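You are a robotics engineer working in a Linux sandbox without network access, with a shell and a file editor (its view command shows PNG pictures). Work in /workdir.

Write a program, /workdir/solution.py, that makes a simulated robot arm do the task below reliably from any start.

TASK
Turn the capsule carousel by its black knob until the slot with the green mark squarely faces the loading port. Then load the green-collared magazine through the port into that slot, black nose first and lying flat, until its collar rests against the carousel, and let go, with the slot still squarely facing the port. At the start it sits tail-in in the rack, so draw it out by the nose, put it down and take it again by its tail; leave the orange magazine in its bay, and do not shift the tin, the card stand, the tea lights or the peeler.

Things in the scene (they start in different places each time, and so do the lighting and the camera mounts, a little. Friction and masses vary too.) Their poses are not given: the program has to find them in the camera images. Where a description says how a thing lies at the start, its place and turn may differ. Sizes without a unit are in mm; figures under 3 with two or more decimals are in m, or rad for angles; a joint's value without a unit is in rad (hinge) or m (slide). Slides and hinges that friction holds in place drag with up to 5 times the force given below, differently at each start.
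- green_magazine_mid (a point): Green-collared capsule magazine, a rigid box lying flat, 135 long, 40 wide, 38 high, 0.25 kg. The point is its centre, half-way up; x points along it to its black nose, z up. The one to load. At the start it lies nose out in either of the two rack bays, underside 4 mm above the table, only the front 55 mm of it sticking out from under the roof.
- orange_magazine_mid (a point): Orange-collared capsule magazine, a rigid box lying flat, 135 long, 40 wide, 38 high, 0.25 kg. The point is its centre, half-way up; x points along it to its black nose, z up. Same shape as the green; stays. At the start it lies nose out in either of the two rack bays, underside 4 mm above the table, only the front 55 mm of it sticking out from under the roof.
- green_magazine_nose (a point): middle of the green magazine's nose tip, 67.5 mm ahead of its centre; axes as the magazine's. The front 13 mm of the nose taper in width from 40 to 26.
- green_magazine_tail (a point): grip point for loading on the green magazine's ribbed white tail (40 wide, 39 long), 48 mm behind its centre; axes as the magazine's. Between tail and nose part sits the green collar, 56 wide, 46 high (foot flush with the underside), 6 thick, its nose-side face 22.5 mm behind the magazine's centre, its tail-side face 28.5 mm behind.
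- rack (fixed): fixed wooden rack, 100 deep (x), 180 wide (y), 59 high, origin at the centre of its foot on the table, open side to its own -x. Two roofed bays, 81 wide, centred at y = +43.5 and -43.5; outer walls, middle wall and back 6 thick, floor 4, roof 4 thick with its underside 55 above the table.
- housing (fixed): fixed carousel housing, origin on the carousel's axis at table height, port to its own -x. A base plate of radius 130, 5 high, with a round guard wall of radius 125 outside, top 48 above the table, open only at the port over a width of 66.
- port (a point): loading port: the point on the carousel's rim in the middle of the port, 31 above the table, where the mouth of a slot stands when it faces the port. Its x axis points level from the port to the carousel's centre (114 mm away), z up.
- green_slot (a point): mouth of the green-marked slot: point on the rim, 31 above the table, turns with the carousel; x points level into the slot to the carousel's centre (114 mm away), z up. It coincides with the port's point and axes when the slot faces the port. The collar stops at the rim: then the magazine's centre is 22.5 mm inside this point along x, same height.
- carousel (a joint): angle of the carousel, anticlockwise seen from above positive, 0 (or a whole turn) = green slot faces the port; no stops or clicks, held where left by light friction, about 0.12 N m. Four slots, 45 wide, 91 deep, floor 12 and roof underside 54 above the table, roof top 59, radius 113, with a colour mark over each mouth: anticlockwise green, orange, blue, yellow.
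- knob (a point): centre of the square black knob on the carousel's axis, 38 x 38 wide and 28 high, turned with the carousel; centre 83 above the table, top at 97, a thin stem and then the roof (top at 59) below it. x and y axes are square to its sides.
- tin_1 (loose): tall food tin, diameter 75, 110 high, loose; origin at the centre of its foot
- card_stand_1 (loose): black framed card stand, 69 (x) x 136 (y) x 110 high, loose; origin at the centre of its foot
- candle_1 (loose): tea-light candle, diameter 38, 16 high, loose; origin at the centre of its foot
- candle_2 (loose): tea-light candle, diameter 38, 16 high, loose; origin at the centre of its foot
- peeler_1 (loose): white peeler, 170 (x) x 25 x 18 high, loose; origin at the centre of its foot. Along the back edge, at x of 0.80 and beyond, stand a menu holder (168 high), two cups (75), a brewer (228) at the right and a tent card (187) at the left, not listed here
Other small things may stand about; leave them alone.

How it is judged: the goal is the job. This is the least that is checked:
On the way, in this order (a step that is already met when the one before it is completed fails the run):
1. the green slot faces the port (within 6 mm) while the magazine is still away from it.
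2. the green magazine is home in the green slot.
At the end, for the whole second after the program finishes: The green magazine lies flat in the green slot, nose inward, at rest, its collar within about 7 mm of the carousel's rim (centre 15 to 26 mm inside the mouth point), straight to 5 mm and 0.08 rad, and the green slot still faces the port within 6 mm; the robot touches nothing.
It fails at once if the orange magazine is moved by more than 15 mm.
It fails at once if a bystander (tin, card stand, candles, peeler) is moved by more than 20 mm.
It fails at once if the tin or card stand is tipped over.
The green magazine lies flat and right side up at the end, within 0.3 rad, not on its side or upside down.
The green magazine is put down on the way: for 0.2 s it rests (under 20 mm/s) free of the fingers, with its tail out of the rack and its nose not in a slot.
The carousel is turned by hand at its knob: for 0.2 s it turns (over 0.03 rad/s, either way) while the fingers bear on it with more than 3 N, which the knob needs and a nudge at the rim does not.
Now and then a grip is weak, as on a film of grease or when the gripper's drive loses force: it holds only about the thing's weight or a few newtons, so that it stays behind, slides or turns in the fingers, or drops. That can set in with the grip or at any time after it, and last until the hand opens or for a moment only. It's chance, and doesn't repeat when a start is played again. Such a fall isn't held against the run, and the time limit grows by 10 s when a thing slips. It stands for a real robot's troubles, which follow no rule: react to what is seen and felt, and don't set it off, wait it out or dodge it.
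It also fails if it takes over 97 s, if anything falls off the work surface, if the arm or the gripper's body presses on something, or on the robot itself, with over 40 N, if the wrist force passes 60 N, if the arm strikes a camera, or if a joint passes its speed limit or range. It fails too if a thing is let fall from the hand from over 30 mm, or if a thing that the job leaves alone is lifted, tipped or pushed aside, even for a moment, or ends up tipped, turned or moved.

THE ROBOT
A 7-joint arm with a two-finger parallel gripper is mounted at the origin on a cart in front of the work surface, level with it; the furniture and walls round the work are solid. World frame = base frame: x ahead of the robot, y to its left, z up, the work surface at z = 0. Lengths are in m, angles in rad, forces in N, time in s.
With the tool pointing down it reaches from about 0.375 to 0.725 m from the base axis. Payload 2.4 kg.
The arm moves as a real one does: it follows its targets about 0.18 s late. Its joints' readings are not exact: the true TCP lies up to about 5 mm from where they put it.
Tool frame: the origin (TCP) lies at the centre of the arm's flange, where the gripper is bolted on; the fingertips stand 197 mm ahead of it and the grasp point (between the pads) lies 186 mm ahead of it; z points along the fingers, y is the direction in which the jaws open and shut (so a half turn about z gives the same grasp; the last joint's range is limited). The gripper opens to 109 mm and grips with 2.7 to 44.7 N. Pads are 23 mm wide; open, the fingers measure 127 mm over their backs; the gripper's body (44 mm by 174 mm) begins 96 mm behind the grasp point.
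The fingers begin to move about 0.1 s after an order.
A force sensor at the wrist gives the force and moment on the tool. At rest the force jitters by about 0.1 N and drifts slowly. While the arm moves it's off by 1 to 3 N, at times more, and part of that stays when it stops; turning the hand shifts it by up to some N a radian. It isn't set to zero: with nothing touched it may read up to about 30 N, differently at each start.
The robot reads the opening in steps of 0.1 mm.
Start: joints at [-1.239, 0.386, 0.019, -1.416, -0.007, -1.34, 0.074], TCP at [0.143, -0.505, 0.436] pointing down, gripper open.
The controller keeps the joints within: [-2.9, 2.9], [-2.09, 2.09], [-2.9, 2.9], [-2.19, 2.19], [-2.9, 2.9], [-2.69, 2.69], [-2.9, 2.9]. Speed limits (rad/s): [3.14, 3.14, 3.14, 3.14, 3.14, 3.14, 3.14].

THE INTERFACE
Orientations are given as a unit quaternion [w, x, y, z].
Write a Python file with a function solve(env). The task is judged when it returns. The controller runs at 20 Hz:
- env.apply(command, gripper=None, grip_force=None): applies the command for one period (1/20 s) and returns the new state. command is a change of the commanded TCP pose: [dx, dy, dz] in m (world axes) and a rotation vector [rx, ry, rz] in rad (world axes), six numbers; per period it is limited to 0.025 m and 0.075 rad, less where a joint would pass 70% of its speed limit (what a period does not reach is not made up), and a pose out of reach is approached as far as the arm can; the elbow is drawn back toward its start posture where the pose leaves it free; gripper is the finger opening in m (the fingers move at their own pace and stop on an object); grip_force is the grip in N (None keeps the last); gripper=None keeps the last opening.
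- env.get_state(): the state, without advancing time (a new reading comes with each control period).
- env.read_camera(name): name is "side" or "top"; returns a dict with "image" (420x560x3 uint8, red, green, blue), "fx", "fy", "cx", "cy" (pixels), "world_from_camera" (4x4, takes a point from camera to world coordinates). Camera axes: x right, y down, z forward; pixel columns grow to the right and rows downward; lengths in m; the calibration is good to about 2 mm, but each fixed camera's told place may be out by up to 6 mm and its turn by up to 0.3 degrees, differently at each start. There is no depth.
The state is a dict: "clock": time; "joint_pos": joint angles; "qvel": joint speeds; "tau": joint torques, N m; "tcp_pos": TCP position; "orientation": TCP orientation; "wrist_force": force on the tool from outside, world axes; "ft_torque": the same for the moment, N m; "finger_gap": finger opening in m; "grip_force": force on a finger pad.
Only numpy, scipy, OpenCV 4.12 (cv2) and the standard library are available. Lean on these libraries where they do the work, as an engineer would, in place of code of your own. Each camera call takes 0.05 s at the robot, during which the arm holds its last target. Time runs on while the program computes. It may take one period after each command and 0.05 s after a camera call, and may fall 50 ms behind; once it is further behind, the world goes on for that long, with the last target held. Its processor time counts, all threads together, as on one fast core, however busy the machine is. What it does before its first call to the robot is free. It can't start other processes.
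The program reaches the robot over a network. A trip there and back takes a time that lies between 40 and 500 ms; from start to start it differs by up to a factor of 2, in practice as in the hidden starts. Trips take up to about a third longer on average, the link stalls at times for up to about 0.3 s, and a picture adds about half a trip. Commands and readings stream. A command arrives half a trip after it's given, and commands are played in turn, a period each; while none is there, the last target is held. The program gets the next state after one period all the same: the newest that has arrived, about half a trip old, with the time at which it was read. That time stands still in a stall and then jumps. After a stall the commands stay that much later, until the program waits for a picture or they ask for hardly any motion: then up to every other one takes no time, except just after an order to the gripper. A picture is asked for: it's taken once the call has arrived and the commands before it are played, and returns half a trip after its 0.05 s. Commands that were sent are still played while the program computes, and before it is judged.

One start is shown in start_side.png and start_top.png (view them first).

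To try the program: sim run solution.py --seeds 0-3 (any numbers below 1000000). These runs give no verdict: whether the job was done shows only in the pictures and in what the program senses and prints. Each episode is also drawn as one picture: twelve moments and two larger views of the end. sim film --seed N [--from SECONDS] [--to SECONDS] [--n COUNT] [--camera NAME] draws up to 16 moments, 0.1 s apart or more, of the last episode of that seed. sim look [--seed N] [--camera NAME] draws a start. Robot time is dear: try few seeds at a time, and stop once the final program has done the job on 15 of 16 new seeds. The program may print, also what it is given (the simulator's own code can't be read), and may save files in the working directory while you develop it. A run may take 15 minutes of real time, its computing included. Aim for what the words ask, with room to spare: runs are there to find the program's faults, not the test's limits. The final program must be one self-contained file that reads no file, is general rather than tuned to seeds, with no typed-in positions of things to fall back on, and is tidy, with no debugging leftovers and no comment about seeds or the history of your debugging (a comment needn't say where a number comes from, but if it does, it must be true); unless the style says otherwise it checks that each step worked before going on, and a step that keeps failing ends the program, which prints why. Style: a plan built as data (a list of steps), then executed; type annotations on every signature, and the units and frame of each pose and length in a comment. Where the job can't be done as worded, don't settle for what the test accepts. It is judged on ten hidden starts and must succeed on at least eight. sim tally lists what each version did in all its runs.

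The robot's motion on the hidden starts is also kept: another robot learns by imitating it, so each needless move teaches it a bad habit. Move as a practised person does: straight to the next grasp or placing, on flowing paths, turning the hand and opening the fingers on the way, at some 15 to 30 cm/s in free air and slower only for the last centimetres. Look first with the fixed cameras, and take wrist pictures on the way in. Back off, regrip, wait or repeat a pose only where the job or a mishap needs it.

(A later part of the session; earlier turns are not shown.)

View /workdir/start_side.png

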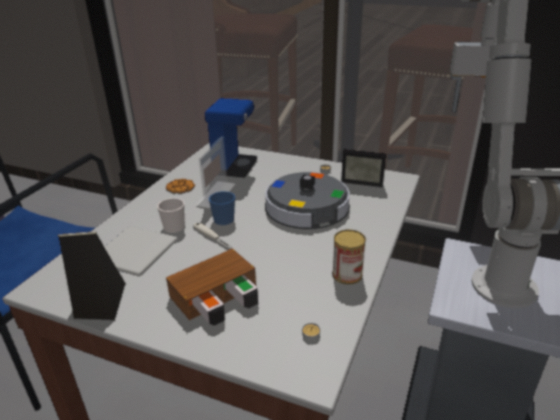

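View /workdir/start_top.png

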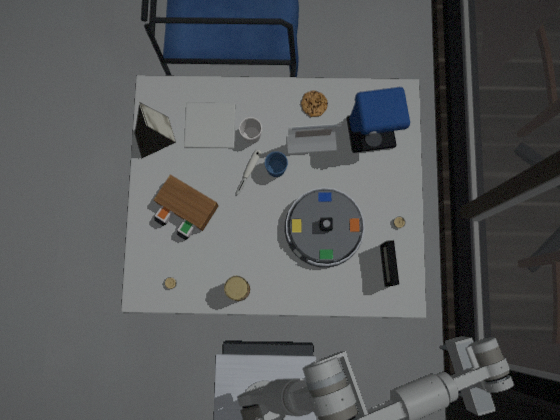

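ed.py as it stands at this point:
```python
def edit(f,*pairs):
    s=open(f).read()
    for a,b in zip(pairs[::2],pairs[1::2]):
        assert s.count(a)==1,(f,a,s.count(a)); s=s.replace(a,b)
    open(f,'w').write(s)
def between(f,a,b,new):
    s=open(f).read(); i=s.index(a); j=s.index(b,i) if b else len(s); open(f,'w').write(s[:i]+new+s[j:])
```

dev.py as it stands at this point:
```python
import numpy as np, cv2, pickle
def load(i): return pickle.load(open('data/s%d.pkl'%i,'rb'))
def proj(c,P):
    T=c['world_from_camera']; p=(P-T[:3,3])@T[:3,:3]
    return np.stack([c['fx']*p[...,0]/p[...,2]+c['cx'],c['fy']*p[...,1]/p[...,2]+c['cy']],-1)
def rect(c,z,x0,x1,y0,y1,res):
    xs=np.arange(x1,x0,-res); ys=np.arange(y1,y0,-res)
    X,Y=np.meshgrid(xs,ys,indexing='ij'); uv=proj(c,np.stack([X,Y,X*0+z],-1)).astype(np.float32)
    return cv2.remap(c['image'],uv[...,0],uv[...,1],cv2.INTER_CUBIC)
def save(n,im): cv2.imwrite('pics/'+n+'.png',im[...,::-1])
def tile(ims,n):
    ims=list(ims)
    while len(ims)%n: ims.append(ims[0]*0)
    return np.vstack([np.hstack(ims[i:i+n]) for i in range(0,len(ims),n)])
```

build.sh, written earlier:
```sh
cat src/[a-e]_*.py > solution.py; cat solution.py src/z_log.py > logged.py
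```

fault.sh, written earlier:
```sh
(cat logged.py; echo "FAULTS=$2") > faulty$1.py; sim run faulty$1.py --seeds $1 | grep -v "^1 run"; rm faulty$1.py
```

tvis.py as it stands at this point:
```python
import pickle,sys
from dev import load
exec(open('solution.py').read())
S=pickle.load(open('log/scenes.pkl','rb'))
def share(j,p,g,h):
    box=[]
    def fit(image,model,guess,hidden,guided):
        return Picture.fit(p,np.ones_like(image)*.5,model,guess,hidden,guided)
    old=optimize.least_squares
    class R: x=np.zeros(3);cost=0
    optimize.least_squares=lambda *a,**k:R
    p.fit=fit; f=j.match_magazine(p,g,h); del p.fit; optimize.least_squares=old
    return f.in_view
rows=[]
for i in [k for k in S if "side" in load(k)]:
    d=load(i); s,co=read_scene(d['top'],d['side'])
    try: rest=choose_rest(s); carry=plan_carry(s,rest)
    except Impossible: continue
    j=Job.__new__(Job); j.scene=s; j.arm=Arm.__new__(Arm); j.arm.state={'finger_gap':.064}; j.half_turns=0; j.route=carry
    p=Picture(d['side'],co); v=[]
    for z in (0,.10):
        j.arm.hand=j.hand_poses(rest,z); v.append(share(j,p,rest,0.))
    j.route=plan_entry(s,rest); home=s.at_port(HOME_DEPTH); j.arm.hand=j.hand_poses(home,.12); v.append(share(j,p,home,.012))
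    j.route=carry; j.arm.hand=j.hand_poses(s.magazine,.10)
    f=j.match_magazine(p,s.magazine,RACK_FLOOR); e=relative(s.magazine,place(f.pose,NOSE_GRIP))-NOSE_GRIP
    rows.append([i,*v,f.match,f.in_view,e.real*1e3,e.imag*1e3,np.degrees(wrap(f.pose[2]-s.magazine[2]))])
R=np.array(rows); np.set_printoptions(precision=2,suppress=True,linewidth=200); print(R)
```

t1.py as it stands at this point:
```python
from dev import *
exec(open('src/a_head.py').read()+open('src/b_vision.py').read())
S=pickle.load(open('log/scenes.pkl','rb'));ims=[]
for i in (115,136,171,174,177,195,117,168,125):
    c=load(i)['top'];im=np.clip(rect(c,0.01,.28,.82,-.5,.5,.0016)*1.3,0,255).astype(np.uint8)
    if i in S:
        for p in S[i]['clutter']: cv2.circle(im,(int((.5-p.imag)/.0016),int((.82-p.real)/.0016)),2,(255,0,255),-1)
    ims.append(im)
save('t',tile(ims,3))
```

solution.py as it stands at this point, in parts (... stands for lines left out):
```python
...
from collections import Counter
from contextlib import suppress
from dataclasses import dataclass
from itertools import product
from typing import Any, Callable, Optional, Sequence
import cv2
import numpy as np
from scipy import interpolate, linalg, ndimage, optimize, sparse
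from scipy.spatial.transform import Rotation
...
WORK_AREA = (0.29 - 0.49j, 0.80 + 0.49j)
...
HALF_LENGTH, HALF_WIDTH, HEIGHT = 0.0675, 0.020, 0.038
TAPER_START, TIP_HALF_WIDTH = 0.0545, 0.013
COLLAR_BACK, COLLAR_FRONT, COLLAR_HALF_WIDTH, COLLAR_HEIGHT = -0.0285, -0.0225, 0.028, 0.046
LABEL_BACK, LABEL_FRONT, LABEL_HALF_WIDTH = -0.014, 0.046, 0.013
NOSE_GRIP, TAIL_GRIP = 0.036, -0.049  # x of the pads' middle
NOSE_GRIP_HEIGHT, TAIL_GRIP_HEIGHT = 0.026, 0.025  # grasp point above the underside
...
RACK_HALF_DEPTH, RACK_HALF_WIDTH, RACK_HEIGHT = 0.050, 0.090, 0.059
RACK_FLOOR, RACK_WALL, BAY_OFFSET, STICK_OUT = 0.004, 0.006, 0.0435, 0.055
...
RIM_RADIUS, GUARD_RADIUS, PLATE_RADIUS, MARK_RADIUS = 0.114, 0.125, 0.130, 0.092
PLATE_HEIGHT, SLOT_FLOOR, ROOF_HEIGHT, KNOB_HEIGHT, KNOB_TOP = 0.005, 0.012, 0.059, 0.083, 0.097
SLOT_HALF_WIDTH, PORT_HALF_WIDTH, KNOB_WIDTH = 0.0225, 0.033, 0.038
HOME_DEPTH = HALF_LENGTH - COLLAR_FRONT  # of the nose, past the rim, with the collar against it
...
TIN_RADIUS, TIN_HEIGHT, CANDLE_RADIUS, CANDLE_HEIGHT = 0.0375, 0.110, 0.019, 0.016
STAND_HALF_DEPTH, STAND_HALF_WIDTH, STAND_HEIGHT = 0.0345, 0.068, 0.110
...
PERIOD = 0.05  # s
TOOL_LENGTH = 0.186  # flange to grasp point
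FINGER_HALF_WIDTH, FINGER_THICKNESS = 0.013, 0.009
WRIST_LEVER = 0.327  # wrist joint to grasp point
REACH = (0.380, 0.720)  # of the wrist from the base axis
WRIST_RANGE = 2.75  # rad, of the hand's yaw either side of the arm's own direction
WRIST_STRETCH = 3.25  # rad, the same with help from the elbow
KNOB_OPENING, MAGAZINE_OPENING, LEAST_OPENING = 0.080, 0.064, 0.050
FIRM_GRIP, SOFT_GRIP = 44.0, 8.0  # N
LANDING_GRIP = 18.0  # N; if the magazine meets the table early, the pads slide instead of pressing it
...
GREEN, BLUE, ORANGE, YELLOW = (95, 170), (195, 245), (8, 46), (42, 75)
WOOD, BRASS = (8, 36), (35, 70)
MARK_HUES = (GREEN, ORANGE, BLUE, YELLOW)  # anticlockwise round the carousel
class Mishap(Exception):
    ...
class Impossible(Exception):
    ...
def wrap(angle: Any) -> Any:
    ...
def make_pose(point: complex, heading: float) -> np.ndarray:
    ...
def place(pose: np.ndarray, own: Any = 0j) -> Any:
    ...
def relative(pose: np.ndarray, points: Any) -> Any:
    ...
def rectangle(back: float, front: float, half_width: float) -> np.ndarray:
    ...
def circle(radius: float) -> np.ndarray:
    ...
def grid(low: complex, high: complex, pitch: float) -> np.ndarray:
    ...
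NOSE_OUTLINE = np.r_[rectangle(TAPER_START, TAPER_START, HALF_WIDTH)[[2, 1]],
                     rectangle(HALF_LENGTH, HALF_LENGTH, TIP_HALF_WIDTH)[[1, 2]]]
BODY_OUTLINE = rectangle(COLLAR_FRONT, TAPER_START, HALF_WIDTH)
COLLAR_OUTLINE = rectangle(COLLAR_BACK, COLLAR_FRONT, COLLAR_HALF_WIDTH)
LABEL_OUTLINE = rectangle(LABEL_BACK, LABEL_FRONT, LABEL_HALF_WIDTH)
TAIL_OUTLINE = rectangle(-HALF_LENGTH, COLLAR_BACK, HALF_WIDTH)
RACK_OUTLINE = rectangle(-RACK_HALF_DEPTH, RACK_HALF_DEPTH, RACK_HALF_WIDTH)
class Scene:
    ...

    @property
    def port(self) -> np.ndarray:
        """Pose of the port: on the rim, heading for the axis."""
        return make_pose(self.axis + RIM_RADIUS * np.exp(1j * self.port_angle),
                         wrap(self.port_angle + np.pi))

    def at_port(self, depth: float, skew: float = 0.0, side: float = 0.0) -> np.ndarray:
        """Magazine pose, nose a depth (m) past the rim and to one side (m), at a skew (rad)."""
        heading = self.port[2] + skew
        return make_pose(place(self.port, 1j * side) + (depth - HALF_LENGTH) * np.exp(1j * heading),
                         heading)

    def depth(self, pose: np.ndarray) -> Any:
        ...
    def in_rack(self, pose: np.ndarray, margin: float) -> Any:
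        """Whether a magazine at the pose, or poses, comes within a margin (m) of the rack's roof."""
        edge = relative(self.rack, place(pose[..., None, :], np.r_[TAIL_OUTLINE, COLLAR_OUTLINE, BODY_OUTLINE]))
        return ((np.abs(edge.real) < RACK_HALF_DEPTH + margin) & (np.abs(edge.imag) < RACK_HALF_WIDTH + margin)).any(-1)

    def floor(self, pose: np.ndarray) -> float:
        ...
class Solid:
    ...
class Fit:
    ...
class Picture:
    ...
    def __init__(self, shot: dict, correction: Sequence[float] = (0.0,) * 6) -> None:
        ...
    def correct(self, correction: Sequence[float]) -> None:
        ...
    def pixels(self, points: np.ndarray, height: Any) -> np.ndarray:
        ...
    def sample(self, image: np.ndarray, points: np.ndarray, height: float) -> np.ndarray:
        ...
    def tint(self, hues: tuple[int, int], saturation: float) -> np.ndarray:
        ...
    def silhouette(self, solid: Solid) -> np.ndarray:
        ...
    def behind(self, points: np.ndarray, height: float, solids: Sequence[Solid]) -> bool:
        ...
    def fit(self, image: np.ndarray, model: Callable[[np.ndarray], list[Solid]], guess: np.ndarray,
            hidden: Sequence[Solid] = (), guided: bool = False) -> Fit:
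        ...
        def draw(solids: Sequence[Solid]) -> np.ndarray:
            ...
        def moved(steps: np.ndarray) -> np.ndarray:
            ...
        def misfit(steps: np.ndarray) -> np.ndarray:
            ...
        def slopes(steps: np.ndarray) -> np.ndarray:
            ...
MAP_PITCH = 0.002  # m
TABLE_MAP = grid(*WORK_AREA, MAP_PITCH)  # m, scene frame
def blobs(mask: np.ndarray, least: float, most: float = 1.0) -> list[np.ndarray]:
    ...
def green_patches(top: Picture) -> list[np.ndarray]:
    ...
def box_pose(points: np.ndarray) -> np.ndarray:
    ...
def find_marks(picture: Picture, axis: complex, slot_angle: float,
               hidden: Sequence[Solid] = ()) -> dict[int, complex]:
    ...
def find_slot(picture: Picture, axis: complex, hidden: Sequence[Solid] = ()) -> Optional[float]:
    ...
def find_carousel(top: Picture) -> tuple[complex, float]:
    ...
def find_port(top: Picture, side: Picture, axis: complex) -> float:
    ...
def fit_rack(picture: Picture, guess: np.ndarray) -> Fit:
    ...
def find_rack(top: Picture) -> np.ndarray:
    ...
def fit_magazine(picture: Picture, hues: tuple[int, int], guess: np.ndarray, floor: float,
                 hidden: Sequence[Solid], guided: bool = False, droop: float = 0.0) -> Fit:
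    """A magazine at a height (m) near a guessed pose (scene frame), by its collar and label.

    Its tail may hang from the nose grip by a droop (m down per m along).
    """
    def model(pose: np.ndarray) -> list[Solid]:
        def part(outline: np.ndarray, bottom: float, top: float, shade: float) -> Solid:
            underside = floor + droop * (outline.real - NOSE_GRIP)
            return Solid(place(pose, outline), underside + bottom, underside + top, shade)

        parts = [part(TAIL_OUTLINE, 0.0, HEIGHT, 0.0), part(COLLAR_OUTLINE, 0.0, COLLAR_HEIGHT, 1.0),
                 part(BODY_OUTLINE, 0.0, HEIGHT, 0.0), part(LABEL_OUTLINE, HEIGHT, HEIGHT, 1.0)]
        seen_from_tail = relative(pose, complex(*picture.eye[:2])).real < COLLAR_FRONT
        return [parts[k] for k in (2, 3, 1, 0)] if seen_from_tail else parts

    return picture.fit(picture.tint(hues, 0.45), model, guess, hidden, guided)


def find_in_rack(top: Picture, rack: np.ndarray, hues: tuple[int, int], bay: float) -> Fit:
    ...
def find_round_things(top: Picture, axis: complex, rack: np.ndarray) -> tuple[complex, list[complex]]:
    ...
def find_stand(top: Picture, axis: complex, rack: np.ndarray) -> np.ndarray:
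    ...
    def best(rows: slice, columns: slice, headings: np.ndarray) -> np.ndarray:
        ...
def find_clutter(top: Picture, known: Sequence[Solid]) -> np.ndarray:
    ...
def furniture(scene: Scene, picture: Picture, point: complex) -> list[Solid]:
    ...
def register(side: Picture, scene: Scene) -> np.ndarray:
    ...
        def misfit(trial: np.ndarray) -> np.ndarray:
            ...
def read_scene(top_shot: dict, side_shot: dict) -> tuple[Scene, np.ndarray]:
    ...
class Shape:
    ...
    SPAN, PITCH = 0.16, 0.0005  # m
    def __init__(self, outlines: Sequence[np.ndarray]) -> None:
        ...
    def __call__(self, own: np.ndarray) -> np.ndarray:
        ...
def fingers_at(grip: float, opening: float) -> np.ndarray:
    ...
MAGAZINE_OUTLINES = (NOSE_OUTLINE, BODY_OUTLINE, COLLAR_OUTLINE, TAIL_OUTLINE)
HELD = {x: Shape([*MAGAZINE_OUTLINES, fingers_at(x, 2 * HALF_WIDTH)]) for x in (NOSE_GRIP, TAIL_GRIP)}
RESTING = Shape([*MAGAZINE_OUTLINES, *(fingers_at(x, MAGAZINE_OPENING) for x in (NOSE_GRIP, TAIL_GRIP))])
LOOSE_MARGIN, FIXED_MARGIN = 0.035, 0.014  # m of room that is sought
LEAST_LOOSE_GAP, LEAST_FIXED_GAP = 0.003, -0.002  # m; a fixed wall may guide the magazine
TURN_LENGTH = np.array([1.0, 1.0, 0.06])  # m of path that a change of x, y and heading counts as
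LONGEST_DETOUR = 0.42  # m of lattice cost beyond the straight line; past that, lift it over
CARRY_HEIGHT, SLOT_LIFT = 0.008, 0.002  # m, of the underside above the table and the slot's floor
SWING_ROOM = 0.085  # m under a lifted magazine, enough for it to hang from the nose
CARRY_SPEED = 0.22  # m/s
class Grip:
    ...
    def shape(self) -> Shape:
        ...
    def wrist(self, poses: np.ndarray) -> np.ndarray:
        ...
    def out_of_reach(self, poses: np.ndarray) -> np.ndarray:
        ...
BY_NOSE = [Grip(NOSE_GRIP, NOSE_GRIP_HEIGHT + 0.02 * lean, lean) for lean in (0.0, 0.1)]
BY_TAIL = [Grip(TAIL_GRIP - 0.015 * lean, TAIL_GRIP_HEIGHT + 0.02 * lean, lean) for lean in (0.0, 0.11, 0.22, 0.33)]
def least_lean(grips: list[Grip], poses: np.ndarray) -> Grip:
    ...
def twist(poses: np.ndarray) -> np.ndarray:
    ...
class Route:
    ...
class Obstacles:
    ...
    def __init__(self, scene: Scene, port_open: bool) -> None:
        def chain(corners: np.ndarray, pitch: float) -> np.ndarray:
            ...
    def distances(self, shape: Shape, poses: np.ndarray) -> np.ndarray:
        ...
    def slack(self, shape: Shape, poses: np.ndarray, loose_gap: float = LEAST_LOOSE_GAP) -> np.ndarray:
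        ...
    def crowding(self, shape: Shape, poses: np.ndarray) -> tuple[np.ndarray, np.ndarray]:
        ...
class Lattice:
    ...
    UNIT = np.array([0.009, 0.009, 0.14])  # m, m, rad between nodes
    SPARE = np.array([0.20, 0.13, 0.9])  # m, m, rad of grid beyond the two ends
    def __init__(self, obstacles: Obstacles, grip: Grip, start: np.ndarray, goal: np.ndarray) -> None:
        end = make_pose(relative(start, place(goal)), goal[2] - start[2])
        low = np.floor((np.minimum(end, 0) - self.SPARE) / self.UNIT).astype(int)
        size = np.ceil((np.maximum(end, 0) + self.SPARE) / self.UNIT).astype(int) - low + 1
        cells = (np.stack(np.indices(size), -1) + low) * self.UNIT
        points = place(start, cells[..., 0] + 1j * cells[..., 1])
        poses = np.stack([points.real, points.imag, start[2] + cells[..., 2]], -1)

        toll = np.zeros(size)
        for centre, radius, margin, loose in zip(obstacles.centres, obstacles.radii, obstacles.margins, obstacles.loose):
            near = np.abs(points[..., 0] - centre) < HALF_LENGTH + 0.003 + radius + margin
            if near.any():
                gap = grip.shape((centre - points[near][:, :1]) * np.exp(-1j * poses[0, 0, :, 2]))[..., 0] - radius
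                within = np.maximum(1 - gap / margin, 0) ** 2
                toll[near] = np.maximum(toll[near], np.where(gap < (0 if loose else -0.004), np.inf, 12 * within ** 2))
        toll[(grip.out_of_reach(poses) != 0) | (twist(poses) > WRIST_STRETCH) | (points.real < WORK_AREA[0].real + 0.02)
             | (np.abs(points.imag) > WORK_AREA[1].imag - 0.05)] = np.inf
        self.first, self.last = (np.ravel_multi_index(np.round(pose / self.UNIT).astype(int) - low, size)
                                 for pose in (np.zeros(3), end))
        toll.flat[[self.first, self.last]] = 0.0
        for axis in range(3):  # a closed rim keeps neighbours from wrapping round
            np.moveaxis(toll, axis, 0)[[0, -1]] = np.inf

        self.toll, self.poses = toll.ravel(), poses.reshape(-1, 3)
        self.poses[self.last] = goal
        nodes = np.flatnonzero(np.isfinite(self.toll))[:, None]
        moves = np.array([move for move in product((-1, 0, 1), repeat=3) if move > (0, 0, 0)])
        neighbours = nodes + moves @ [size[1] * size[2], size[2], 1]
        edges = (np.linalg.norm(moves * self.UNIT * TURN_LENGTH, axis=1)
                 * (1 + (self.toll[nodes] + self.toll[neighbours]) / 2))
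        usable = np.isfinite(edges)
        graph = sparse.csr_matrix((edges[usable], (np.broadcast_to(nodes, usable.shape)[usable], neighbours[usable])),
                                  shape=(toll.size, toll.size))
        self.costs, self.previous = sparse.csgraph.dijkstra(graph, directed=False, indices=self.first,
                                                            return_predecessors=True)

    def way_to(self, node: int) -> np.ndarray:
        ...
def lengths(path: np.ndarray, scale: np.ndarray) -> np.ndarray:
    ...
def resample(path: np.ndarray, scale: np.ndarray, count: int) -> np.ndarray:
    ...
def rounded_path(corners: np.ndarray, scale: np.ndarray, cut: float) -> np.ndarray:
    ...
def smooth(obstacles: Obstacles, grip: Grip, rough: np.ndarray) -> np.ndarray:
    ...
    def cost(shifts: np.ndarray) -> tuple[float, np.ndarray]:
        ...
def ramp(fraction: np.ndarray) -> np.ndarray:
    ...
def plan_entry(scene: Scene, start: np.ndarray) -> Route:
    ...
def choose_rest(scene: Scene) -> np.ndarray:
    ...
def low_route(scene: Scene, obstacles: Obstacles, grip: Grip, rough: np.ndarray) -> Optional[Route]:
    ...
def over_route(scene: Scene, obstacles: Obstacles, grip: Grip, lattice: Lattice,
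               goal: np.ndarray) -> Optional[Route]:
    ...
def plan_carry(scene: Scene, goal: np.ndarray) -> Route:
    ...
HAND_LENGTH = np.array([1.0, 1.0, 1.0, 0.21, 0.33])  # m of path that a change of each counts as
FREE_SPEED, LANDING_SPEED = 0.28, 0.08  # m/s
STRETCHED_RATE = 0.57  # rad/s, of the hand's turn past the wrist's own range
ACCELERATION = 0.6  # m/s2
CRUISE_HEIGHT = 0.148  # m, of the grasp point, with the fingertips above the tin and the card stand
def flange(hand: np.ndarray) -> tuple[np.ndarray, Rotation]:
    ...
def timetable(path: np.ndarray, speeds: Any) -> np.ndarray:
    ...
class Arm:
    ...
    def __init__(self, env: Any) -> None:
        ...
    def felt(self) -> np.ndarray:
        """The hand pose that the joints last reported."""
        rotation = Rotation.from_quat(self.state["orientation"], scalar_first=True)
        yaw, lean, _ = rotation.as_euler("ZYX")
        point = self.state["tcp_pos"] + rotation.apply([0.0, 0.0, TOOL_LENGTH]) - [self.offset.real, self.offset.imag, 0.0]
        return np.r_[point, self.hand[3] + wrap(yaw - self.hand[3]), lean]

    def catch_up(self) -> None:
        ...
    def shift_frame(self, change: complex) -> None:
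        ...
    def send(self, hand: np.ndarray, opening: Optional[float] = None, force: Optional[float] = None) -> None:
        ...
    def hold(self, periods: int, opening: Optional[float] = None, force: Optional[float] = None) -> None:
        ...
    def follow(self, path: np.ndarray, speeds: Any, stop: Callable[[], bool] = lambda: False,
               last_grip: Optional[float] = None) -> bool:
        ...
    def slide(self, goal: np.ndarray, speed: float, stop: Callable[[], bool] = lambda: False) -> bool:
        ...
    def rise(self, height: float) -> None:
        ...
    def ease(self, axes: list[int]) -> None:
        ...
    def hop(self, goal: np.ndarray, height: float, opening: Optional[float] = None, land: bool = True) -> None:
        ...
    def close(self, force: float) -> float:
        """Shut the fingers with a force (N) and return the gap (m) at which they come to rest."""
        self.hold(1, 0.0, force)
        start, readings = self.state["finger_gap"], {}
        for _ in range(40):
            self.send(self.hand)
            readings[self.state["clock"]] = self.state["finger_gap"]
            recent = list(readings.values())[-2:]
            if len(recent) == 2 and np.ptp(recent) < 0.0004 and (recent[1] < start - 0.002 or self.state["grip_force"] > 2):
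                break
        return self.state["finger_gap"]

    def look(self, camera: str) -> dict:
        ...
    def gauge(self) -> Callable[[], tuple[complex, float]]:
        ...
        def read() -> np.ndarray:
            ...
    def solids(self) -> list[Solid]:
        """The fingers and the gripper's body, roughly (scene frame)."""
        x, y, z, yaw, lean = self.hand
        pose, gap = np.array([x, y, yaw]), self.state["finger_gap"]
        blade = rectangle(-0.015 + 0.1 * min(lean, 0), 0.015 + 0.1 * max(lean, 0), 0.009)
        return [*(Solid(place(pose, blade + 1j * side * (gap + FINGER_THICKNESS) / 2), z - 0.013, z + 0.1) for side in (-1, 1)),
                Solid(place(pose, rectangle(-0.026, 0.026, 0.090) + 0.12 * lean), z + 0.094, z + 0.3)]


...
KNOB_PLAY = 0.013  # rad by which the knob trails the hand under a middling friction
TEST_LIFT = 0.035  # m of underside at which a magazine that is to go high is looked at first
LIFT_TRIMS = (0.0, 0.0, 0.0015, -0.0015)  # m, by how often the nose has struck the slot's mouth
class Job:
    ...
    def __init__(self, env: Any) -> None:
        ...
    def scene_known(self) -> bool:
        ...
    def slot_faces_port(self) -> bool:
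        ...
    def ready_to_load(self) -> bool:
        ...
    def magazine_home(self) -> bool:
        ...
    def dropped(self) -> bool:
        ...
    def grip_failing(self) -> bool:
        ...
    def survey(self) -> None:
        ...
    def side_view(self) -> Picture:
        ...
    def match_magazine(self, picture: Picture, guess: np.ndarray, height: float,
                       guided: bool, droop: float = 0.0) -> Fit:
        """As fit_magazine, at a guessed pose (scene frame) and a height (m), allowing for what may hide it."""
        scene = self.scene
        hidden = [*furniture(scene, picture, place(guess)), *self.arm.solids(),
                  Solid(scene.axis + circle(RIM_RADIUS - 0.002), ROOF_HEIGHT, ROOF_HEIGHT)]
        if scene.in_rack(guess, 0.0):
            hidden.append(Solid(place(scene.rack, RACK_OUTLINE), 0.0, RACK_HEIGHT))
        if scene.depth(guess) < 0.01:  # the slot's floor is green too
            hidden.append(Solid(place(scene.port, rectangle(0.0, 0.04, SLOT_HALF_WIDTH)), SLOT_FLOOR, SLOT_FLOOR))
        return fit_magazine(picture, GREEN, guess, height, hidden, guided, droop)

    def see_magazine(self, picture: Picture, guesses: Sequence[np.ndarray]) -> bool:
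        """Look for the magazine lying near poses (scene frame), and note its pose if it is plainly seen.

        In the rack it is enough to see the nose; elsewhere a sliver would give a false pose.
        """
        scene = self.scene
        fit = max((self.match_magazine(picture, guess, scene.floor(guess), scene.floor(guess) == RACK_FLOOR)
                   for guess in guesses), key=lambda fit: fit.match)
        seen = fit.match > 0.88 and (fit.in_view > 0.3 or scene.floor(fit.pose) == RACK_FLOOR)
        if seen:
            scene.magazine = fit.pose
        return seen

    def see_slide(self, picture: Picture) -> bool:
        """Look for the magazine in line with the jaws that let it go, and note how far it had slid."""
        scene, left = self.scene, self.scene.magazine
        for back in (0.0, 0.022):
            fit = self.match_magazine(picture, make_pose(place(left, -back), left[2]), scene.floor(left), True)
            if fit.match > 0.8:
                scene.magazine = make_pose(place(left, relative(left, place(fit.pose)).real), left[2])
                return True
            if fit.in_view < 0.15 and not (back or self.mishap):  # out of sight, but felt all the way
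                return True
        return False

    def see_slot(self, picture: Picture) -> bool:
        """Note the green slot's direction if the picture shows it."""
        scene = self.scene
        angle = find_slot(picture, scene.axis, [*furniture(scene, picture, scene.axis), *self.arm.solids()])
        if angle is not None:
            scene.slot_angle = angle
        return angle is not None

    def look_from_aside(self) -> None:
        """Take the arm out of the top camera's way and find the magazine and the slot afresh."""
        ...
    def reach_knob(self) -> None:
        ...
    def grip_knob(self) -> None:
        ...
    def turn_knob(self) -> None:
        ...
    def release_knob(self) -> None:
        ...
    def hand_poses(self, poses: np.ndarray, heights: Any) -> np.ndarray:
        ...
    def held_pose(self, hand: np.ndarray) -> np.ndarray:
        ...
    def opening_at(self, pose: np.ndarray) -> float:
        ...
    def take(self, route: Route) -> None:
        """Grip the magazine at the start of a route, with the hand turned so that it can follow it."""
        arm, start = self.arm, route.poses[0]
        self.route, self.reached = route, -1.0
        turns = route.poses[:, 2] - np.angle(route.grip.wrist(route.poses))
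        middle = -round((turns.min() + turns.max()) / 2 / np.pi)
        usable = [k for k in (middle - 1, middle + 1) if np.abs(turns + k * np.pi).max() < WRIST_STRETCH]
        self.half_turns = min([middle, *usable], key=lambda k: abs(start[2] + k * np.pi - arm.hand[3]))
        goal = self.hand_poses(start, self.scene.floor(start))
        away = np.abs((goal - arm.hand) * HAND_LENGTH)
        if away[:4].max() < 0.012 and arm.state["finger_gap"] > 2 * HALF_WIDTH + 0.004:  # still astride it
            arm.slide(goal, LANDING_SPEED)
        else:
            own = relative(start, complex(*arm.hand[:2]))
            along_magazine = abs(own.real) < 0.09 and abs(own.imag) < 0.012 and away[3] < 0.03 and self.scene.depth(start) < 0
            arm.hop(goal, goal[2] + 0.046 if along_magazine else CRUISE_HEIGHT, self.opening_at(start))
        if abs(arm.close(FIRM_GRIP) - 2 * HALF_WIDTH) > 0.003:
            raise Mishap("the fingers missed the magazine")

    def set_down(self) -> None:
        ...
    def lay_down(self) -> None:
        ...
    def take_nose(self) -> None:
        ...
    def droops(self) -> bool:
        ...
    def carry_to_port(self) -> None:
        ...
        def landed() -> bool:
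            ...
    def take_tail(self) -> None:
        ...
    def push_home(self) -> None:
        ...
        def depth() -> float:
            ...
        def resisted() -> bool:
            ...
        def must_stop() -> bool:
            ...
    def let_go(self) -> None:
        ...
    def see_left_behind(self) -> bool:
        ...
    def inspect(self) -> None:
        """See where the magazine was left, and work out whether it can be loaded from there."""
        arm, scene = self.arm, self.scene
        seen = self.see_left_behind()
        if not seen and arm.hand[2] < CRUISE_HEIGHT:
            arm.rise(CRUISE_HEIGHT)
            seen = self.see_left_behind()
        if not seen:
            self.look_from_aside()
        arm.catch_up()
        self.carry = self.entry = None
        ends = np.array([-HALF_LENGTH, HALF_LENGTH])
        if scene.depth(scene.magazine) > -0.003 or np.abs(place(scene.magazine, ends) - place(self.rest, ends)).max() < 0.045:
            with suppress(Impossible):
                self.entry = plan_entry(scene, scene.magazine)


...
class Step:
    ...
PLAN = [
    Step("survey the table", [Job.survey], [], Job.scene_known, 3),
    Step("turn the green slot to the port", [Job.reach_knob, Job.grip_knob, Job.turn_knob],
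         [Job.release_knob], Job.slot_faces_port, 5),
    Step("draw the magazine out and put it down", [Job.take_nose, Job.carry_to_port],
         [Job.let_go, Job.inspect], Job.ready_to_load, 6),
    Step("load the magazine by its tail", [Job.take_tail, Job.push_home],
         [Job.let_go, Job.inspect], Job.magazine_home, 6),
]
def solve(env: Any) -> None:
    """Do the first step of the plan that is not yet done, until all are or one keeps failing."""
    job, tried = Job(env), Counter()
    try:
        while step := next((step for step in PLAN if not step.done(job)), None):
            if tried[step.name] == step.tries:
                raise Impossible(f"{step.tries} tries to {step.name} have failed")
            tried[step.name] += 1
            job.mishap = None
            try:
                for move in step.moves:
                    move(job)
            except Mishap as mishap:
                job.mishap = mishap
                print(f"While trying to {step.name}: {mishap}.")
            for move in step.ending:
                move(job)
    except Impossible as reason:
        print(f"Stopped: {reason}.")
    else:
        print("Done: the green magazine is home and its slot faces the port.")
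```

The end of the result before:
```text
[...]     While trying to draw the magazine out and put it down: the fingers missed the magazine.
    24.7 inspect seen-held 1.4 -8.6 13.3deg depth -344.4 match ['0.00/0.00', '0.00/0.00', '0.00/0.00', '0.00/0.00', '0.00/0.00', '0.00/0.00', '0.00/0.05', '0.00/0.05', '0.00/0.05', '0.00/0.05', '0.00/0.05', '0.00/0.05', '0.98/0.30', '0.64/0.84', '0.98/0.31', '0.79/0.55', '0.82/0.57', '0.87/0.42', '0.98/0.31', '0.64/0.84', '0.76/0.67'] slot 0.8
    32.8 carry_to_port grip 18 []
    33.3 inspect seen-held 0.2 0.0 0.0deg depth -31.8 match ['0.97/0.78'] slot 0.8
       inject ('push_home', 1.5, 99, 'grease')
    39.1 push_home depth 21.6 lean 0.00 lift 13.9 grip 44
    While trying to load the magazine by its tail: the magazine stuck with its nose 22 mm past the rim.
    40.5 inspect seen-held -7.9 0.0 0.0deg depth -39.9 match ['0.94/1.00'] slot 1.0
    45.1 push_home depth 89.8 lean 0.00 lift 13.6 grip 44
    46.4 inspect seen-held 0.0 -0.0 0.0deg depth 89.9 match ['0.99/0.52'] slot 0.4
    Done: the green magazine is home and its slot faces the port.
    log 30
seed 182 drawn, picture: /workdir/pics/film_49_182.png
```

```bash
cd /workdir && export OMP_NUM_THREADS=1; python - <<'E'
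from ed import *
between('src/e_job.py','    def see_magazine(self','    def see_slide','''    def see_magazine(self, picture: Picture, guesses: Sequence[np.ndarray]) -> bool:
        """Look for the magazine lying near poses (scene frame), and note its pose if it is plainly seen."""
        fits = [self.match_magazine(picture, guess, self.scene.floor(guess)) for guess in guesses]
        fits = [fit for fit in fits if fit.match > 0.9 and fit.in_view > 0.25]  # a sliver fits many poses
        if fits:
            self.scene.magazine = max(fits, key=lambda fit: fit.match).pose
        return bool(fits)

''')
edit('src/e_job.py',"guided: bool, droop","guided: bool = False, droop")
E
sh build.sh; cat > tvis.py <<'E'
import pickle,sys
from dev import load
exec(open('solution.py').read())
S=pickle.load(open('log/scenes.pkl','rb')); rows=[]
for i in S:
    d=load(i); s=Scene(**S[i]); true=s.magazine.copy()
    j=Job.__new__(Job); j.scene=s; j.arm=Arm.__new__(Arm); j.arm.state={'finger_gap':.064}; j.arm.hand=np.array([.1,-.5,.2,0,0])
    top=Picture(d['top']); f=j.match_magazine(top,true,RACK_FLOOR)
    patches = [patch for patch in green_patches(top) if abs(patch.mean() - s.axis) > RIM_RADIUS]
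    guesses = [make_pose(patch.mean() - ahead * np.exp(1j * heading), heading) for patch in sorted(patches, key=len)[-2:] for ahead in (0.005, 0.028) for heading in box_pose(patch)[2] + np.pi / 2 * np.arange(4)]
    ok=j.see_magazine(top,guesses); e=relative(true,place(s.magazine,NOSE_GRIP))-NOSE_GRIP
    rows.append([i,f.match,f.in_view,ok,len(patches),e.real*1e3,e.imag*1e3,np.degrees(wrap(s.magazine[2]-true[2]))])
R=np.array(rows); np.set_printoptions(precision=2,suppress=True,linewidth=200); print(np.percentile(R,[0,5,50,95,100],axis=0)); print(R[(R[:,3]==0)|(abs(R[:,7])>5)])
E
python tvis.py
```

```text
[[  0.     0.98   0.24   0.     1.    -1.05  -3.49 -30.33]
 [  5.35   0.98   0.27   1.     1.    -0.83  -1.08  -1.56]
 [142.5    0.99   0.32   1.     1.    -0.53  -0.62   0.08]
 [193.65   0.99   0.39   1.     1.    -0.05  -0.23   1.69]
 [199.     1.     0.42   1.     1.     0.32   0.07   2.44]]
[[139.     0.98   0.25   0.     1.    -0.     0.     0.  ]
 [188.     0.99   0.24   0.     1.    -0.    -0.     0.  ]
 [190.     0.99   0.25   1.     1.     0.32  -3.49 -30.33]]
```

```bash
cd /workdir && export OMP_NUM_THREADS=1; sed -i 's/fit.in_view > 0.25\]/fit.in_view > 0.2]/' src/e_job.py; sh build.sh; python tvis.py; (sh fault.sh 182 "[('carry_to_port',0.2,99,'grease loose')]")
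```

```text
[[  0.     0.98   0.24   1.     1.    -1.05  -1.23  -1.98]
 [  5.35   0.98   0.27   1.     1.    -0.83  -1.03  -1.52]
 [142.5    0.99   0.32   1.     1.    -0.53  -0.61   0.16]
 [193.65   0.99   0.39   1.     1.    -0.1   -0.23   1.8 ]
 [199.     1.     0.42   1.     1.     0.14   0.07   2.49]]
[]
seed 182: ran (30.09 s, 0.73 s of it while the program computed)
  peaks (forces smoothed over 0.04 s; joint_speed as a share of its limit): {'wrist_N': 13.22, 'joint_speed': 0.42}
  printed:
    0.2 survey axis 0.6025 -0.2878 turn 106 skew 0 h 8
    6.2 turn_knob offset 2.6 -3.7 grip 44
    6.6 release_knob slot err mm 1.6
       inject ('carry_to_port', 0.2, 99, 'grease loose')
    10.7 carry_to_port grip 10 []
    While trying to draw the magazine out and put it down: the magazine slipped in the fingers.
    13.9 inspect seen-held -2.0 -0.4 0.9deg depth -372.0 match ['0.00/0.00', '0.00/0.00', '0.00/0.00', '0.00/0.00', '0.00/0.00', '0.00/0.00', '0.00/0.00', '0.00/0.00', '0.00/0.00', '0.00/0.00', '0.00/0.00', '0.00/0.00', '0.00/0.00', '0.00/0.00', '0.00/0.00', '0.00/0.00', '0.99/0.33', '0.66/0.81', '0.99/0.34', '0.75/0.66', '0.84/0.58', '0.89/0.43', '0.99/0.33', '0.90/0.38', '0.80/0.67'] slot 0.7
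    21.9 carry_to_port grip 18 []
    22.4 inspect seen-held -0.8 0.0 0.0deg depth -32.8 match ['0.96/0.76'] slot 0.7
    27.3 push_home depth 91.4 lean 0.00 lift 13.9 grip 44
    28.7 inspect seen-held -1.3 0.0 0.0deg depth 90.2 match ['0.99/0.52'] slot 0.1
    Done: the green magazine is home and its slot faces the port.
    log 31
seed 182 drawn, picture: /workdir/pics/film_50_182.png
```

```bash
cd /workdir && export OMP_NUM_THREADS=1; python - <<'E'
from ed import *
between('src/e_job.py','    def see_slide','    def see_slot','''    def see_slide(self, picture: Picture) -> bool:
        """Look for the magazine in line with the jaws that let it go, and note how far it had slid.

        If it is out of sight, the hand's word is taken, provided that all went well or it hardly moved.
        """
        scene, left = self.scene, self.scene.magazine
        hardly_moved = self.reached < -0.02 and abs(place(left) - place(self.route.poses[0])) < 0.010
        for back in (0.0, 0.022):
            fit = self.match_magazine(picture, make_pose(place(left, -back), left[2]), scene.floor(left), True)
            if fit.match > 0.8:
                scene.magazine = make_pose(place(left, relative(left, place(fit.pose)).real), left[2])
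                return True
            if not back and fit.in_view < 0.15 and (hardly_moved or not self.mishap):
                return True
        return False

''')
E
sh build.sh; awk 'length>120' solution.py | wc -l; awk 'length>120 {print FILENAME": "FNR": "length}' src/[a-e]*.py; python -m pyflakes solution.py 2>&1 | head; python - <<'E'
import re,ast
s=open('solution.py').read(); t=ast.parse(s)
names=set()
for n in ast.walk(t):
    if isinstance(n,(ast.FunctionDef,ast.ClassDef)): names.add(n.name)
    if isinstance(n,ast.Name) and n.id.isupper(): names.add(n.id)
    if isinstance(n,ast.FunctionDef):
        if n.returns is None or any(a.annotation is None and a.arg!='self' for a in n.args.args): print('unannotated',n.name)
print([n for n in names if len(re.findall(r'\b%s\b'%n,s))<2])
E
wc -l solution.py; sed -n '/^class Job/,/# The carousel/p' solution.py
```

```text
6
src/c_plan.py: 157: 121
src/d_arm.py: 57: 123
src/d_arm.py: 133: 124
src/d_arm.py: 164: 128
src/e_job.py: 227: 126
src/e_job.py: 367: 126
['__call__', 'solve']
1447 solution.py
class Job:
    """The moves of the job, and what they share."""

    def __init__(self, env: Any) -> None:
        self.arm = Arm(env)
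        self.scene: Optional[Scene] = None
        self.correction = np.zeros(6)  # m, rad: takes the side camera into the scene frame
        self.rest = np.zeros(3)  # pose (scene frame) at which the magazine is to be put down
        self.carry: Optional[Route] = None  # from where the magazine lies to that pose, if planned
        self.entry: Optional[Route] = None  # from where it lies into the slot, if there is one
        self.route: Optional[Route] = None  # the one of the two on which it was last taken
        self.half_turns = 0  # of the hand's yaw from the magazine's heading
        self.reached = -1.0  # m past the rim to which the nose was last pushed
        self.strikes = 0  # of the nose on the slot's mouth
        self.held_to_the_end = False  # it still sat square between the pads when they last opened
        self.mishap: Optional[Mishap] = None  # in the step under way

    # What is the case

    def scene_known(self) -> bool:
        """The table has been read."""
        return self.scene is not None

    def slot_faces_port(self) -> bool:
        """The green slot was last seen square to the port."""
        return abs(wrap(self.scene.slot_angle - self.scene.port_angle)) * RIM_RADIUS < 0.0035

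    def ready_to_load(self) -> bool:
        """The magazine was last seen where it can be taken by the tail and fed in."""
        return self.entry is not None

    def magazine_home(self) -> bool:
        """The magazine was pushed all the way, and was seen to stay there."""
        return self.reached > HOME_DEPTH - 0.010 and self.scene.depth(self.scene.magazine) > HOME_DEPTH - 0.005

    def dropped(self) -> bool:
        """The magazine is no longer between the pads."""
        return self.arm.state["finger_gap"] < 2 * HALF_WIDTH - 0.003

    def grip_failing(self) -> bool:
        """The magazine has gone, is prising the pads apart, or they have lost their force."""
        state = self.arm.state
        return abs(state["finger_gap"] - 2 * HALF_WIDTH) > 0.003 or state["grip_force"] < self.arm.grip / 2

    # Looking

    def survey(self) -> None:
        """Read the table with both cameras and plan the magazine's way before anything moves."""
        self.scene, self.correction = read_scene(self.arm.look("top"), self.arm.look("side"))
        self.rest = choose_rest(self.scene)
        self.carry = plan_carry(self.scene, self.rest)

    def side_view(self) -> Picture:
        """A picture from the side camera."""
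        return Picture(self.arm.look("side"), self.correction)

    def match_magazine(self, picture: Picture, guess: np.ndarray, height: float,
                       guided: bool = False, droop: float = 0.0) -> Fit:
        """As fit_magazine, at a guessed pose (scene frame) and a height (m), allowing for what may hide it."""
        scene = self.scene
        hidden = [*furniture(scene, picture, place(guess)), *self.arm.solids(),
                  Solid(scene.axis + circle(RIM_RADIUS - 0.002), ROOF_HEIGHT, ROOF_HEIGHT)]
        if scene.in_rack(guess, 0.0):
            hidden.append(Solid(place(scene.rack, RACK_OUTLINE), 0.0, RACK_HEIGHT))
        if scene.depth(guess) < 0.01:  # the slot's floor is green too
            hidden.append(Solid(place(scene.port, rectangle(0.0, 0.04, SLOT_HALF_WIDTH)), SLOT_FLOOR, SLOT_FLOOR))
        return fit_magazine(picture, GREEN, guess, height, hidden, guided, droop)

    def see_magazine(self, picture: Picture, guesses: Sequence[np.ndarray]) -> bool:
        """Look for the magazine lying near poses (scene frame), and note its pose if it is plainly seen."""
        fits = [self.match_magazine(picture, guess, self.scene.floor(guess)) for guess in guesses]
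        fits = [fit for fit in fits if fit.match > 0.9 and fit.in_view > 0.2]  # a sliver fits many poses
        if fits:
            self.scene.magazine = max(fits, key=lambda fit: fit.match).pose
        return bool(fits)

    def see_slide(self, picture: Picture) -> bool:
        """Look for the magazine in line with the jaws that let it go, and note how far it had slid.

        If it is out of sight, the hand's word is taken, provided that all went well or it hardly moved.
        """
        scene, left = self.scene, self.scene.magazine
        hardly_moved = self.reached < -0.02 and abs(place(left) - place(self.route.poses[0])) < 0.010
        for back in (0.0, 0.022):
            fit = self.match_magazine(picture, make_pose(place(left, -back), left[2]), scene.floor(left), True)
            if fit.match > 0.8:
                scene.magazine = make_pose(place(left, relative(left, place(fit.pose)).real), left[2])
                return True
            if not back and fit.in_view < 0.15 and (hardly_moved or not self.mishap):
                return True
        return False

    def see_slot(self, picture: Picture) -> bool:
        """Note the green slot's direction if the picture shows it."""
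        scene = self.scene
        angle = find_slot(picture, scene.axis, [*furniture(scene, picture, scene.axis), *self.arm.solids()])
        if angle is not None:
            scene.slot_angle = angle
        return angle is not None

    def look_from_aside(self) -> None:
        """Take the arm out of the top camera's way and find the magazine and the slot afresh."""
        arm, scene = self.arm, self.scene
        bearing = np.angle(complex(*arm.hand[:2]))
        turn = arm.hand[3] - bearing
        sides = (max(bearing, -0.1) + 0.55, min(bearing, 0.3) - 0.6)  # rad, bearings left and right of the work
        for side in sorted(sides, key=lambda side: abs(side - bearing)):
            arm.hop(np.array([0.46 * np.cos(side), 0.46 * np.sin(side), CRUISE_HEIGHT, side + turn, 0.0]),
                    CRUISE_HEIGHT, land=False)
            top = Picture(arm.look("top"))
            self.see_slot(top)
            patches = [patch for patch in green_patches(top) if abs(patch.mean() - scene.axis) > RIM_RADIUS]
            guesses = [make_pose(patch.mean() - ahead * np.exp(1j * heading), heading)
                       for patch in sorted(patches, key=len)[-2:] for ahead in (0.005, 0.028)
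                       for heading in box_pose(patch)[2] + np.pi / 2 * np.arange(4)]
            if self.see_magazine(top, [scene.magazine, *guesses]):
                return
        raise Impossible("the green magazine is not seen lying flat and right side up")

    # The carousel
```

```bash
cd /workdir && export OMP_NUM_THREADS=1; python - <<'E'
from ed import *
edit('src/c_plan.py',"""        for centre, radius, margin, loose in zip(obstacles.centres, obstacles.radii, obstacles.margins, obstacles.loose):
""","""        discs = zip(obstacles.centres, obstacles.radii, obstacles.margins, obstacles.loose)
        for centre, radius, margin, loose in discs:
""")
edit('src/d_arm.py',"""        point = self.state["tcp_pos"] + rotation.apply([0.0, 0.0, TOOL_LENGTH]) - [self.offset.real, self.offset.imag, 0.0]
        return np.r_[point, self.hand[3]""","""        x, y, z = self.state["tcp_pos"] + rotation.apply([0.0, 0.0, TOOL_LENGTH])
        return np.r_[x - self.offset.real, y - self.offset.imag, z, self.hand[3]""",
"""            if len(recent) == 2 and np.ptp(recent) < 0.0004 and (recent[1] < start - 0.002 or self.state["grip_force"] > 2):
""","""            begun = recent[-1] < start - 0.002 or self.state["grip_force"] > 2
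            if begun and len(recent) == 2 and np.ptp(recent) < 0.0004:
""",
"""        return [*(Solid(place(pose, blade + 1j * side * (gap + FINGER_THICKNESS) / 2), z - 0.013, z + 0.1) for side in (-1, 1)),
                Solid(""","""        fingers = [place(pose, blade + 1j * side * (gap + FINGER_THICKNESS) / 2) for side in (-1, 1)]
        return [*(Solid(finger, z - 0.013, z + 0.1) for finger in fingers),
                Solid(""")
edit('src/e_job.py',"""            along_magazine = abs(own.real) < 0.09 and abs(own.imag) < 0.012 and away[3] < 0.03 and self.scene.depth(start) < 0
""","""            along_magazine = (abs(own.real) < 0.09 and abs(own.imag) < 0.012 and away[3] < 0.03
                              and self.scene.depth(start) < 0)
""",
"""        if scene.depth(scene.magazine) > -0.003 or np.abs(place(scene.magazine, ends) - place(self.rest, ends)).max() < 0.045:
""","""        from_rest = np.abs(place(scene.magazine, ends) - place(self.rest, ends)).max()
        if scene.depth(scene.magazine) > -0.003 or from_rest < 0.045:
""",
"""        print("Done: the green magazine is home and its slot faces the port.")""",
"""        print(f"Done: the green magazine is seen {1000 * job.scene.depth(job.scene.magazine):.0f} mm deep in its slot "
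              f"(home is {1000 * HOME_DEPTH:.0f}), and the slot {1000 * job.scene.slot_error:.1f} mm off the port.")""",
"abs(wrap(self.scene.slot_angle - self.scene.port_angle)) * RIM_RADIUS < 0.0035","self.scene.slot_error < 0.0035")
edit('src/a_head.py',"    def at_port(self",'''    @property
    def slot_error(self) -> float:
        """How far (m, along the rim) the green slot is from facing the port."""
        return abs(wrap(self.slot_angle - self.port_angle)) * RIM_RADIUS

    def at_port(self''',
"""        edge = relative(self.rack, place(pose[..., None, :], np.r_[TAIL_OUTLINE, COLLAR_OUTLINE, BODY_OUTLINE]))
        return ((np.abs(edge.real) < RACK_HALF_DEPTH + margin) & (np.abs(edge.imag) < RACK_HALF_WIDTH + margin)).any(-1)
""","""        edge = relative(self.rack, place(pose[..., None, :], np.r_[TAIL_OUTLINE, COLLAR_OUTLINE, BODY_OUTLINE]))
        return (np.maximum(np.abs(edge.real) - RACK_HALF_DEPTH, np.abs(edge.imag) - RACK_HALF_WIDTH) < margin).any(-1)
""")
E
sh build.sh; awk 'length>120' solution.py; grep -n -i "seed\|debug\|todo" solution.py; sed -n '/    # The magazine$/,$p' solution.py | sed -n '20,175p'; sim run solution.py --seeds 300-303
```

```text
            corners = place(pose, fingers_at(self.route.grip.x, opening))
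            if (np.abs(corners[:, None] - obstacles.centres) - obstacles.radii)[:, obstacles.loose].min() > 0.008:
                return opening
        return LEAST_OPENING

    def take(self, route: Route) -> None:
        """Grip the magazine at the start of a route, with the hand turned so that it can follow it."""
        arm, start = self.arm, route.poses[0]
        self.route, self.reached = route, -1.0
        turns = route.poses[:, 2] - np.angle(route.grip.wrist(route.poses))
        middle = -round((turns.min() + turns.max()) / 2 / np.pi)
        usable = [k for k in (middle - 1, middle + 1) if np.abs(turns + k * np.pi).max() < WRIST_STRETCH]
        self.half_turns = min([middle, *usable], key=lambda k: abs(start[2] + k * np.pi - arm.hand[3]))
        goal = self.hand_poses(start, self.scene.floor(start))
        away = np.abs((goal - arm.hand) * HAND_LENGTH)
        if away[:4].max() < 0.012 and arm.state["finger_gap"] > 2 * HALF_WIDTH + 0.004:  # still astride it
            arm.slide(goal, LANDING_SPEED)
        else:
            own = relative(start, complex(*arm.hand[:2]))
            along_magazine = (abs(own.real) < 0.09 and abs(own.imag) < 0.012 and away[3] < 0.03
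                              and self.scene.depth(start) < 0)
            arm.hop(goal, goal[2] + 0.046 if along_magazine else CRUISE_HEIGHT, self.opening_at(start))
        if abs(arm.close(FIRM_GRIP) - 2 * HALF_WIDTH) > 0.003:
            raise Mishap("the fingers missed the magazine")

    def set_down(self) -> None:
        """Lower a magazine that may have moved in the fingers until it is felt to stand."""
        arm, pose = self.arm, self.held_pose(self.arm.hand)
        goal = self.hand_poses(pose, self.scene.floor(pose))
        if not self.dropped() and arm.hand[2] > goal[2]:
            arm.hold(1, force=LANDING_GRIP)
            force = arm.gauge()
            speed, touch = (0.025, 4.0) if arm.hand[2] > HALF_LENGTH + NOSE_GRIP else (0.018, 8.0)  # m/s, N
            if arm.slide(goal, speed, lambda: force()[1] > touch or self.dropped()):
                arm.ease([2])

    def lay_down(self) -> None:
        """Lay a magazine that has met the table tail first down at the route's end, in an arc."""
        arm, grip, end = self.arm, self.route.grip, self.route.poses[-1]
        spoke = complex(grip.x + HALF_LENGTH, grip.height)  # m, from the tail's lower edge to the pads
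        pitch = np.arcsin(min(arm.hand[2] / abs(spoke), 1.0)) - np.angle(spoke)
        if pitch > 0.25 and not self.dropped():
            arc = spoke * np.exp(1j * np.linspace(pitch, 0.15, 30)) - spoke
            path = self.hand_poses(np.array([make_pose(place(end, back), end[2]) for back in arc.real]), arc.imag)
            lift = np.array([0.0, 0.0, 0.012, 0.0, 0.0])
            arm.follow(np.vstack([arm.hand, arm.hand + lift, path[0] + lift, path]), LANDING_SPEED, self.dropped)
            self.set_down()

    def take_nose(self) -> None:
        """Grip the magazine by its nose."""
        self.take(self.carry or plan_carry(self.scene, self.rest))

    def droops(self) -> bool:
        """Whether the side camera shows the lifted magazine hanging tail down."""
        self.arm.hold(3)
        side, hand = self.side_view(), self.arm.felt()
        held, height = self.held_pose(hand), hand[2] - self.route.grip.height
        level, drooping = (self.match_magazine(side, held, height, True, droop) for droop in (0.0, 0.35))
        return drooping.match > max(level.match, 0.6) or (level.in_view > 0.3 and level.match < 0.6)

    def carry_to_port(self) -> None:
        """Draw the magazine out, bring it round nose first to the port and set it on the table."""
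        arm, route = self.arm, self.route
        along = lengths(np.c_[route.poses, route.heights], np.r_[TURN_LENGTH, 1.0])
        to_go = along[-1] - along
        heights = route.heights - (route.heights[-1] - 0.003) * ramp(1 - to_go / 0.02)
        path = self.hand_poses(np.vstack([route.poses, route.poses[-1]]), np.r_[heights, -0.0005])
        speeds = np.r_[np.minimum(route.speeds, np.interp(to_go, [0.0, 0.05], [0.035, CARRY_SPEED])), 0.03]
        force, last_leg, firm = arm.gauge(), 0, True

        def landed() -> bool:
            return np.linalg.norm(arm.hand[:2] - path[-1, :2]) < 0.02 and force()[1] > 8.0

        if heights.max() > TEST_LIFT:
            # There is nowhere to put it down on the way over, so check the grip before and after.
            up = int(np.argmax(heights > TEST_LIFT))
            last_leg = int(np.argmax(np.linalg.norm(path[:, :2] - path[-1, :2], axis=1) < 0.0005))
            if arm.follow(path[:up + 1], speeds[:up + 1], self.grip_failing) or self.droops():
                self.set_down()
                raise Mishap("the magazine slipped in the fingers")
            firm = not (arm.follow(path[up:last_leg + 1], speeds[up:last_leg + 1], self.dropped) or self.droops())
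        if firm and not arm.follow(path[last_leg:], speeds[last_leg:], lambda: landed() or self.grip_failing(),
                                   LANDING_GRIP):
            return
        if landed():
            arm.ease([2])
        else:
            self.set_down()
        self.lay_down()
        raise Mishap("the magazine slipped in the fingers")

    def take_tail(self) -> None:
        """Grip the magazine by its tail."""
        self.take(self.entry)

    def push_home(self) -> None:
        """Lift the magazine to the slot and push it in until the collar is felt against the rim."""
        arm, route, scene = self.arm, self.route, self.scene
        trim = LIFT_TRIMS[min(self.strikes, len(LIFT_TRIMS) - 1)]
        path = np.vstack([arm.hand, self.hand_poses(route.poses, route.heights + trim)])
        force = arm.gauge()

        def depth() -> float:
            return scene.depth(self.held_pose(arm.felt()))

        def resisted() -> bool:
            return (force()[0] * np.exp(-1j * scene.port[2])).real < -6.5

        def must_stop() -> bool:
            # Once the nose is well in, the slot carries it and even a weak hand can push the collar.
            return resisted() or (self.dropped() if depth() > 0.025 else self.grip_failing())

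        arm.follow(path, np.r_[route.speeds[0], route.speeds], must_stop)
        self.reached, struck = depth(), resisted()
        if struck:
            arm.ease([0, 1])
        if self.reached > HOME_DEPTH - 0.010:
            return
        self.strikes += struck and abs(self.reached) < 0.006
        if not self.dropped() and scene.depth(self.held_pose(arm.hand)) > -0.020:
            poses = plan_entry(scene, self.rest).poses
            poses = poses[scene.depth(poses) < scene.depth(self.held_pose(arm.hand))][::-1]
            poses[:, 2] += 2 * np.pi * round((route.poses[-1, 2] - poses[0, 2]) / (2 * np.pi))
            arm.follow(np.vstack([arm.hand, self.hand_poses(poses, arm.hand[2] - route.grip.height)]),
                       LANDING_SPEED, self.dropped)
        self.set_down()
        raise Mishap(f"the magazine stuck with its nose {1000 * self.reached:.0f} mm past the rim" if struck
                     else "the magazine slipped in the fingers")

    def let_go(self) -> None:
        """Open the fingers, and lift them clear if the magazine has been at the carousel."""
        arm = self.arm
        self.scene.magazine = self.held_pose(arm.hand)
        self.held_to_the_end = abs(arm.state["finger_gap"] - 2 * HALF_WIDTH) < 0.003
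        arm.hold(7 if self.dropped() else 4, self.opening_at(self.scene.magazine))
        if self.reached > -0.006:
            arm.rise(CRUISE_HEIGHT)

    def see_left_behind(self) -> bool:
        """Look from the side for the magazine where the hand let go of it, or a little way back."""
        side, left = self.side_view(), self.scene.magazine
        if self.reached > -0.006:
            self.see_slot(side)
        passed = self.route.poses[:np.abs(place(self.route.poses) - place(left)).argmin() + 1]
        along = lengths(passed, TURN_LENGTH)
        behind = passed[np.searchsorted(along, along[-1] - np.arange(0, 0.08, 0.015))]
        return (self.held_to_the_end and self.see_slide(side)) or self.see_magazine(side, behind)

    def inspect(self) -> None:
        """See where the magazine was left, and work out whether it can be loaded from there."""
        arm, scene = self.arm, self.scene
        seen = self.see_left_behind()
        if not seen and arm.hand[2] < CRUISE_HEIGHT:
            arm.rise(CRUISE_HEIGHT)
            seen = self.see_left_behind()
        if not seen:
seed 300: ran (23.8 s, 0.37 s of it while the program computed)
  peaks (forces smoothed over 0.04 s; joint_speed as a share of its limit): {'wrist_N': 12.07, 'joint_speed': 0.41}
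  printed:
    Done: the green magazine is seen 93 mm deep in its slot (home is 90), and the slot 1.3 mm off the port.
seed 301: ran (2.11 s, 0.52 s of it while the program computed)
  peaks (forces smoothed over 0.04 s; joint_speed as a share of its limit): {'wrist_N': 0.01, 'joint_speed': 0.0}
  printed:
    Stopped: a bystander blocks the way into the port, and it must not be moved.
seed 302: ran (26.83 s, 0.33 s of it while the program computed)
  peaks (forces smoothed over 0.04 s; joint_speed as a share of its limit): {'wrist_N': 23.38, 'joint_speed': 0.5}
  printed:
    Done: the green magazine is seen 90 mm deep in its slot (home is 90), and the slot 0.6 mm off the port.
seed 303: ran (26.86 s, 0.32 s of it while the program computed)
  peaks (forces smoothed over 0.04 s; joint_speed as a share of its limit): {'wrist_N': 12.57, 'joint_speed': 0.43}
  printed:
    Done: the green magazine is seen 93 mm deep in its slot (home is 90), and the slot 0.5 mm off the port.
seed 300 drawn, picture: /workdir/pics/film_54_300.png
seed 302 drawn, picture: /workdir/pics/film_54_302.png
seed 303 drawn, picture: /workdir/pics/film_54_303.png
4 run
```

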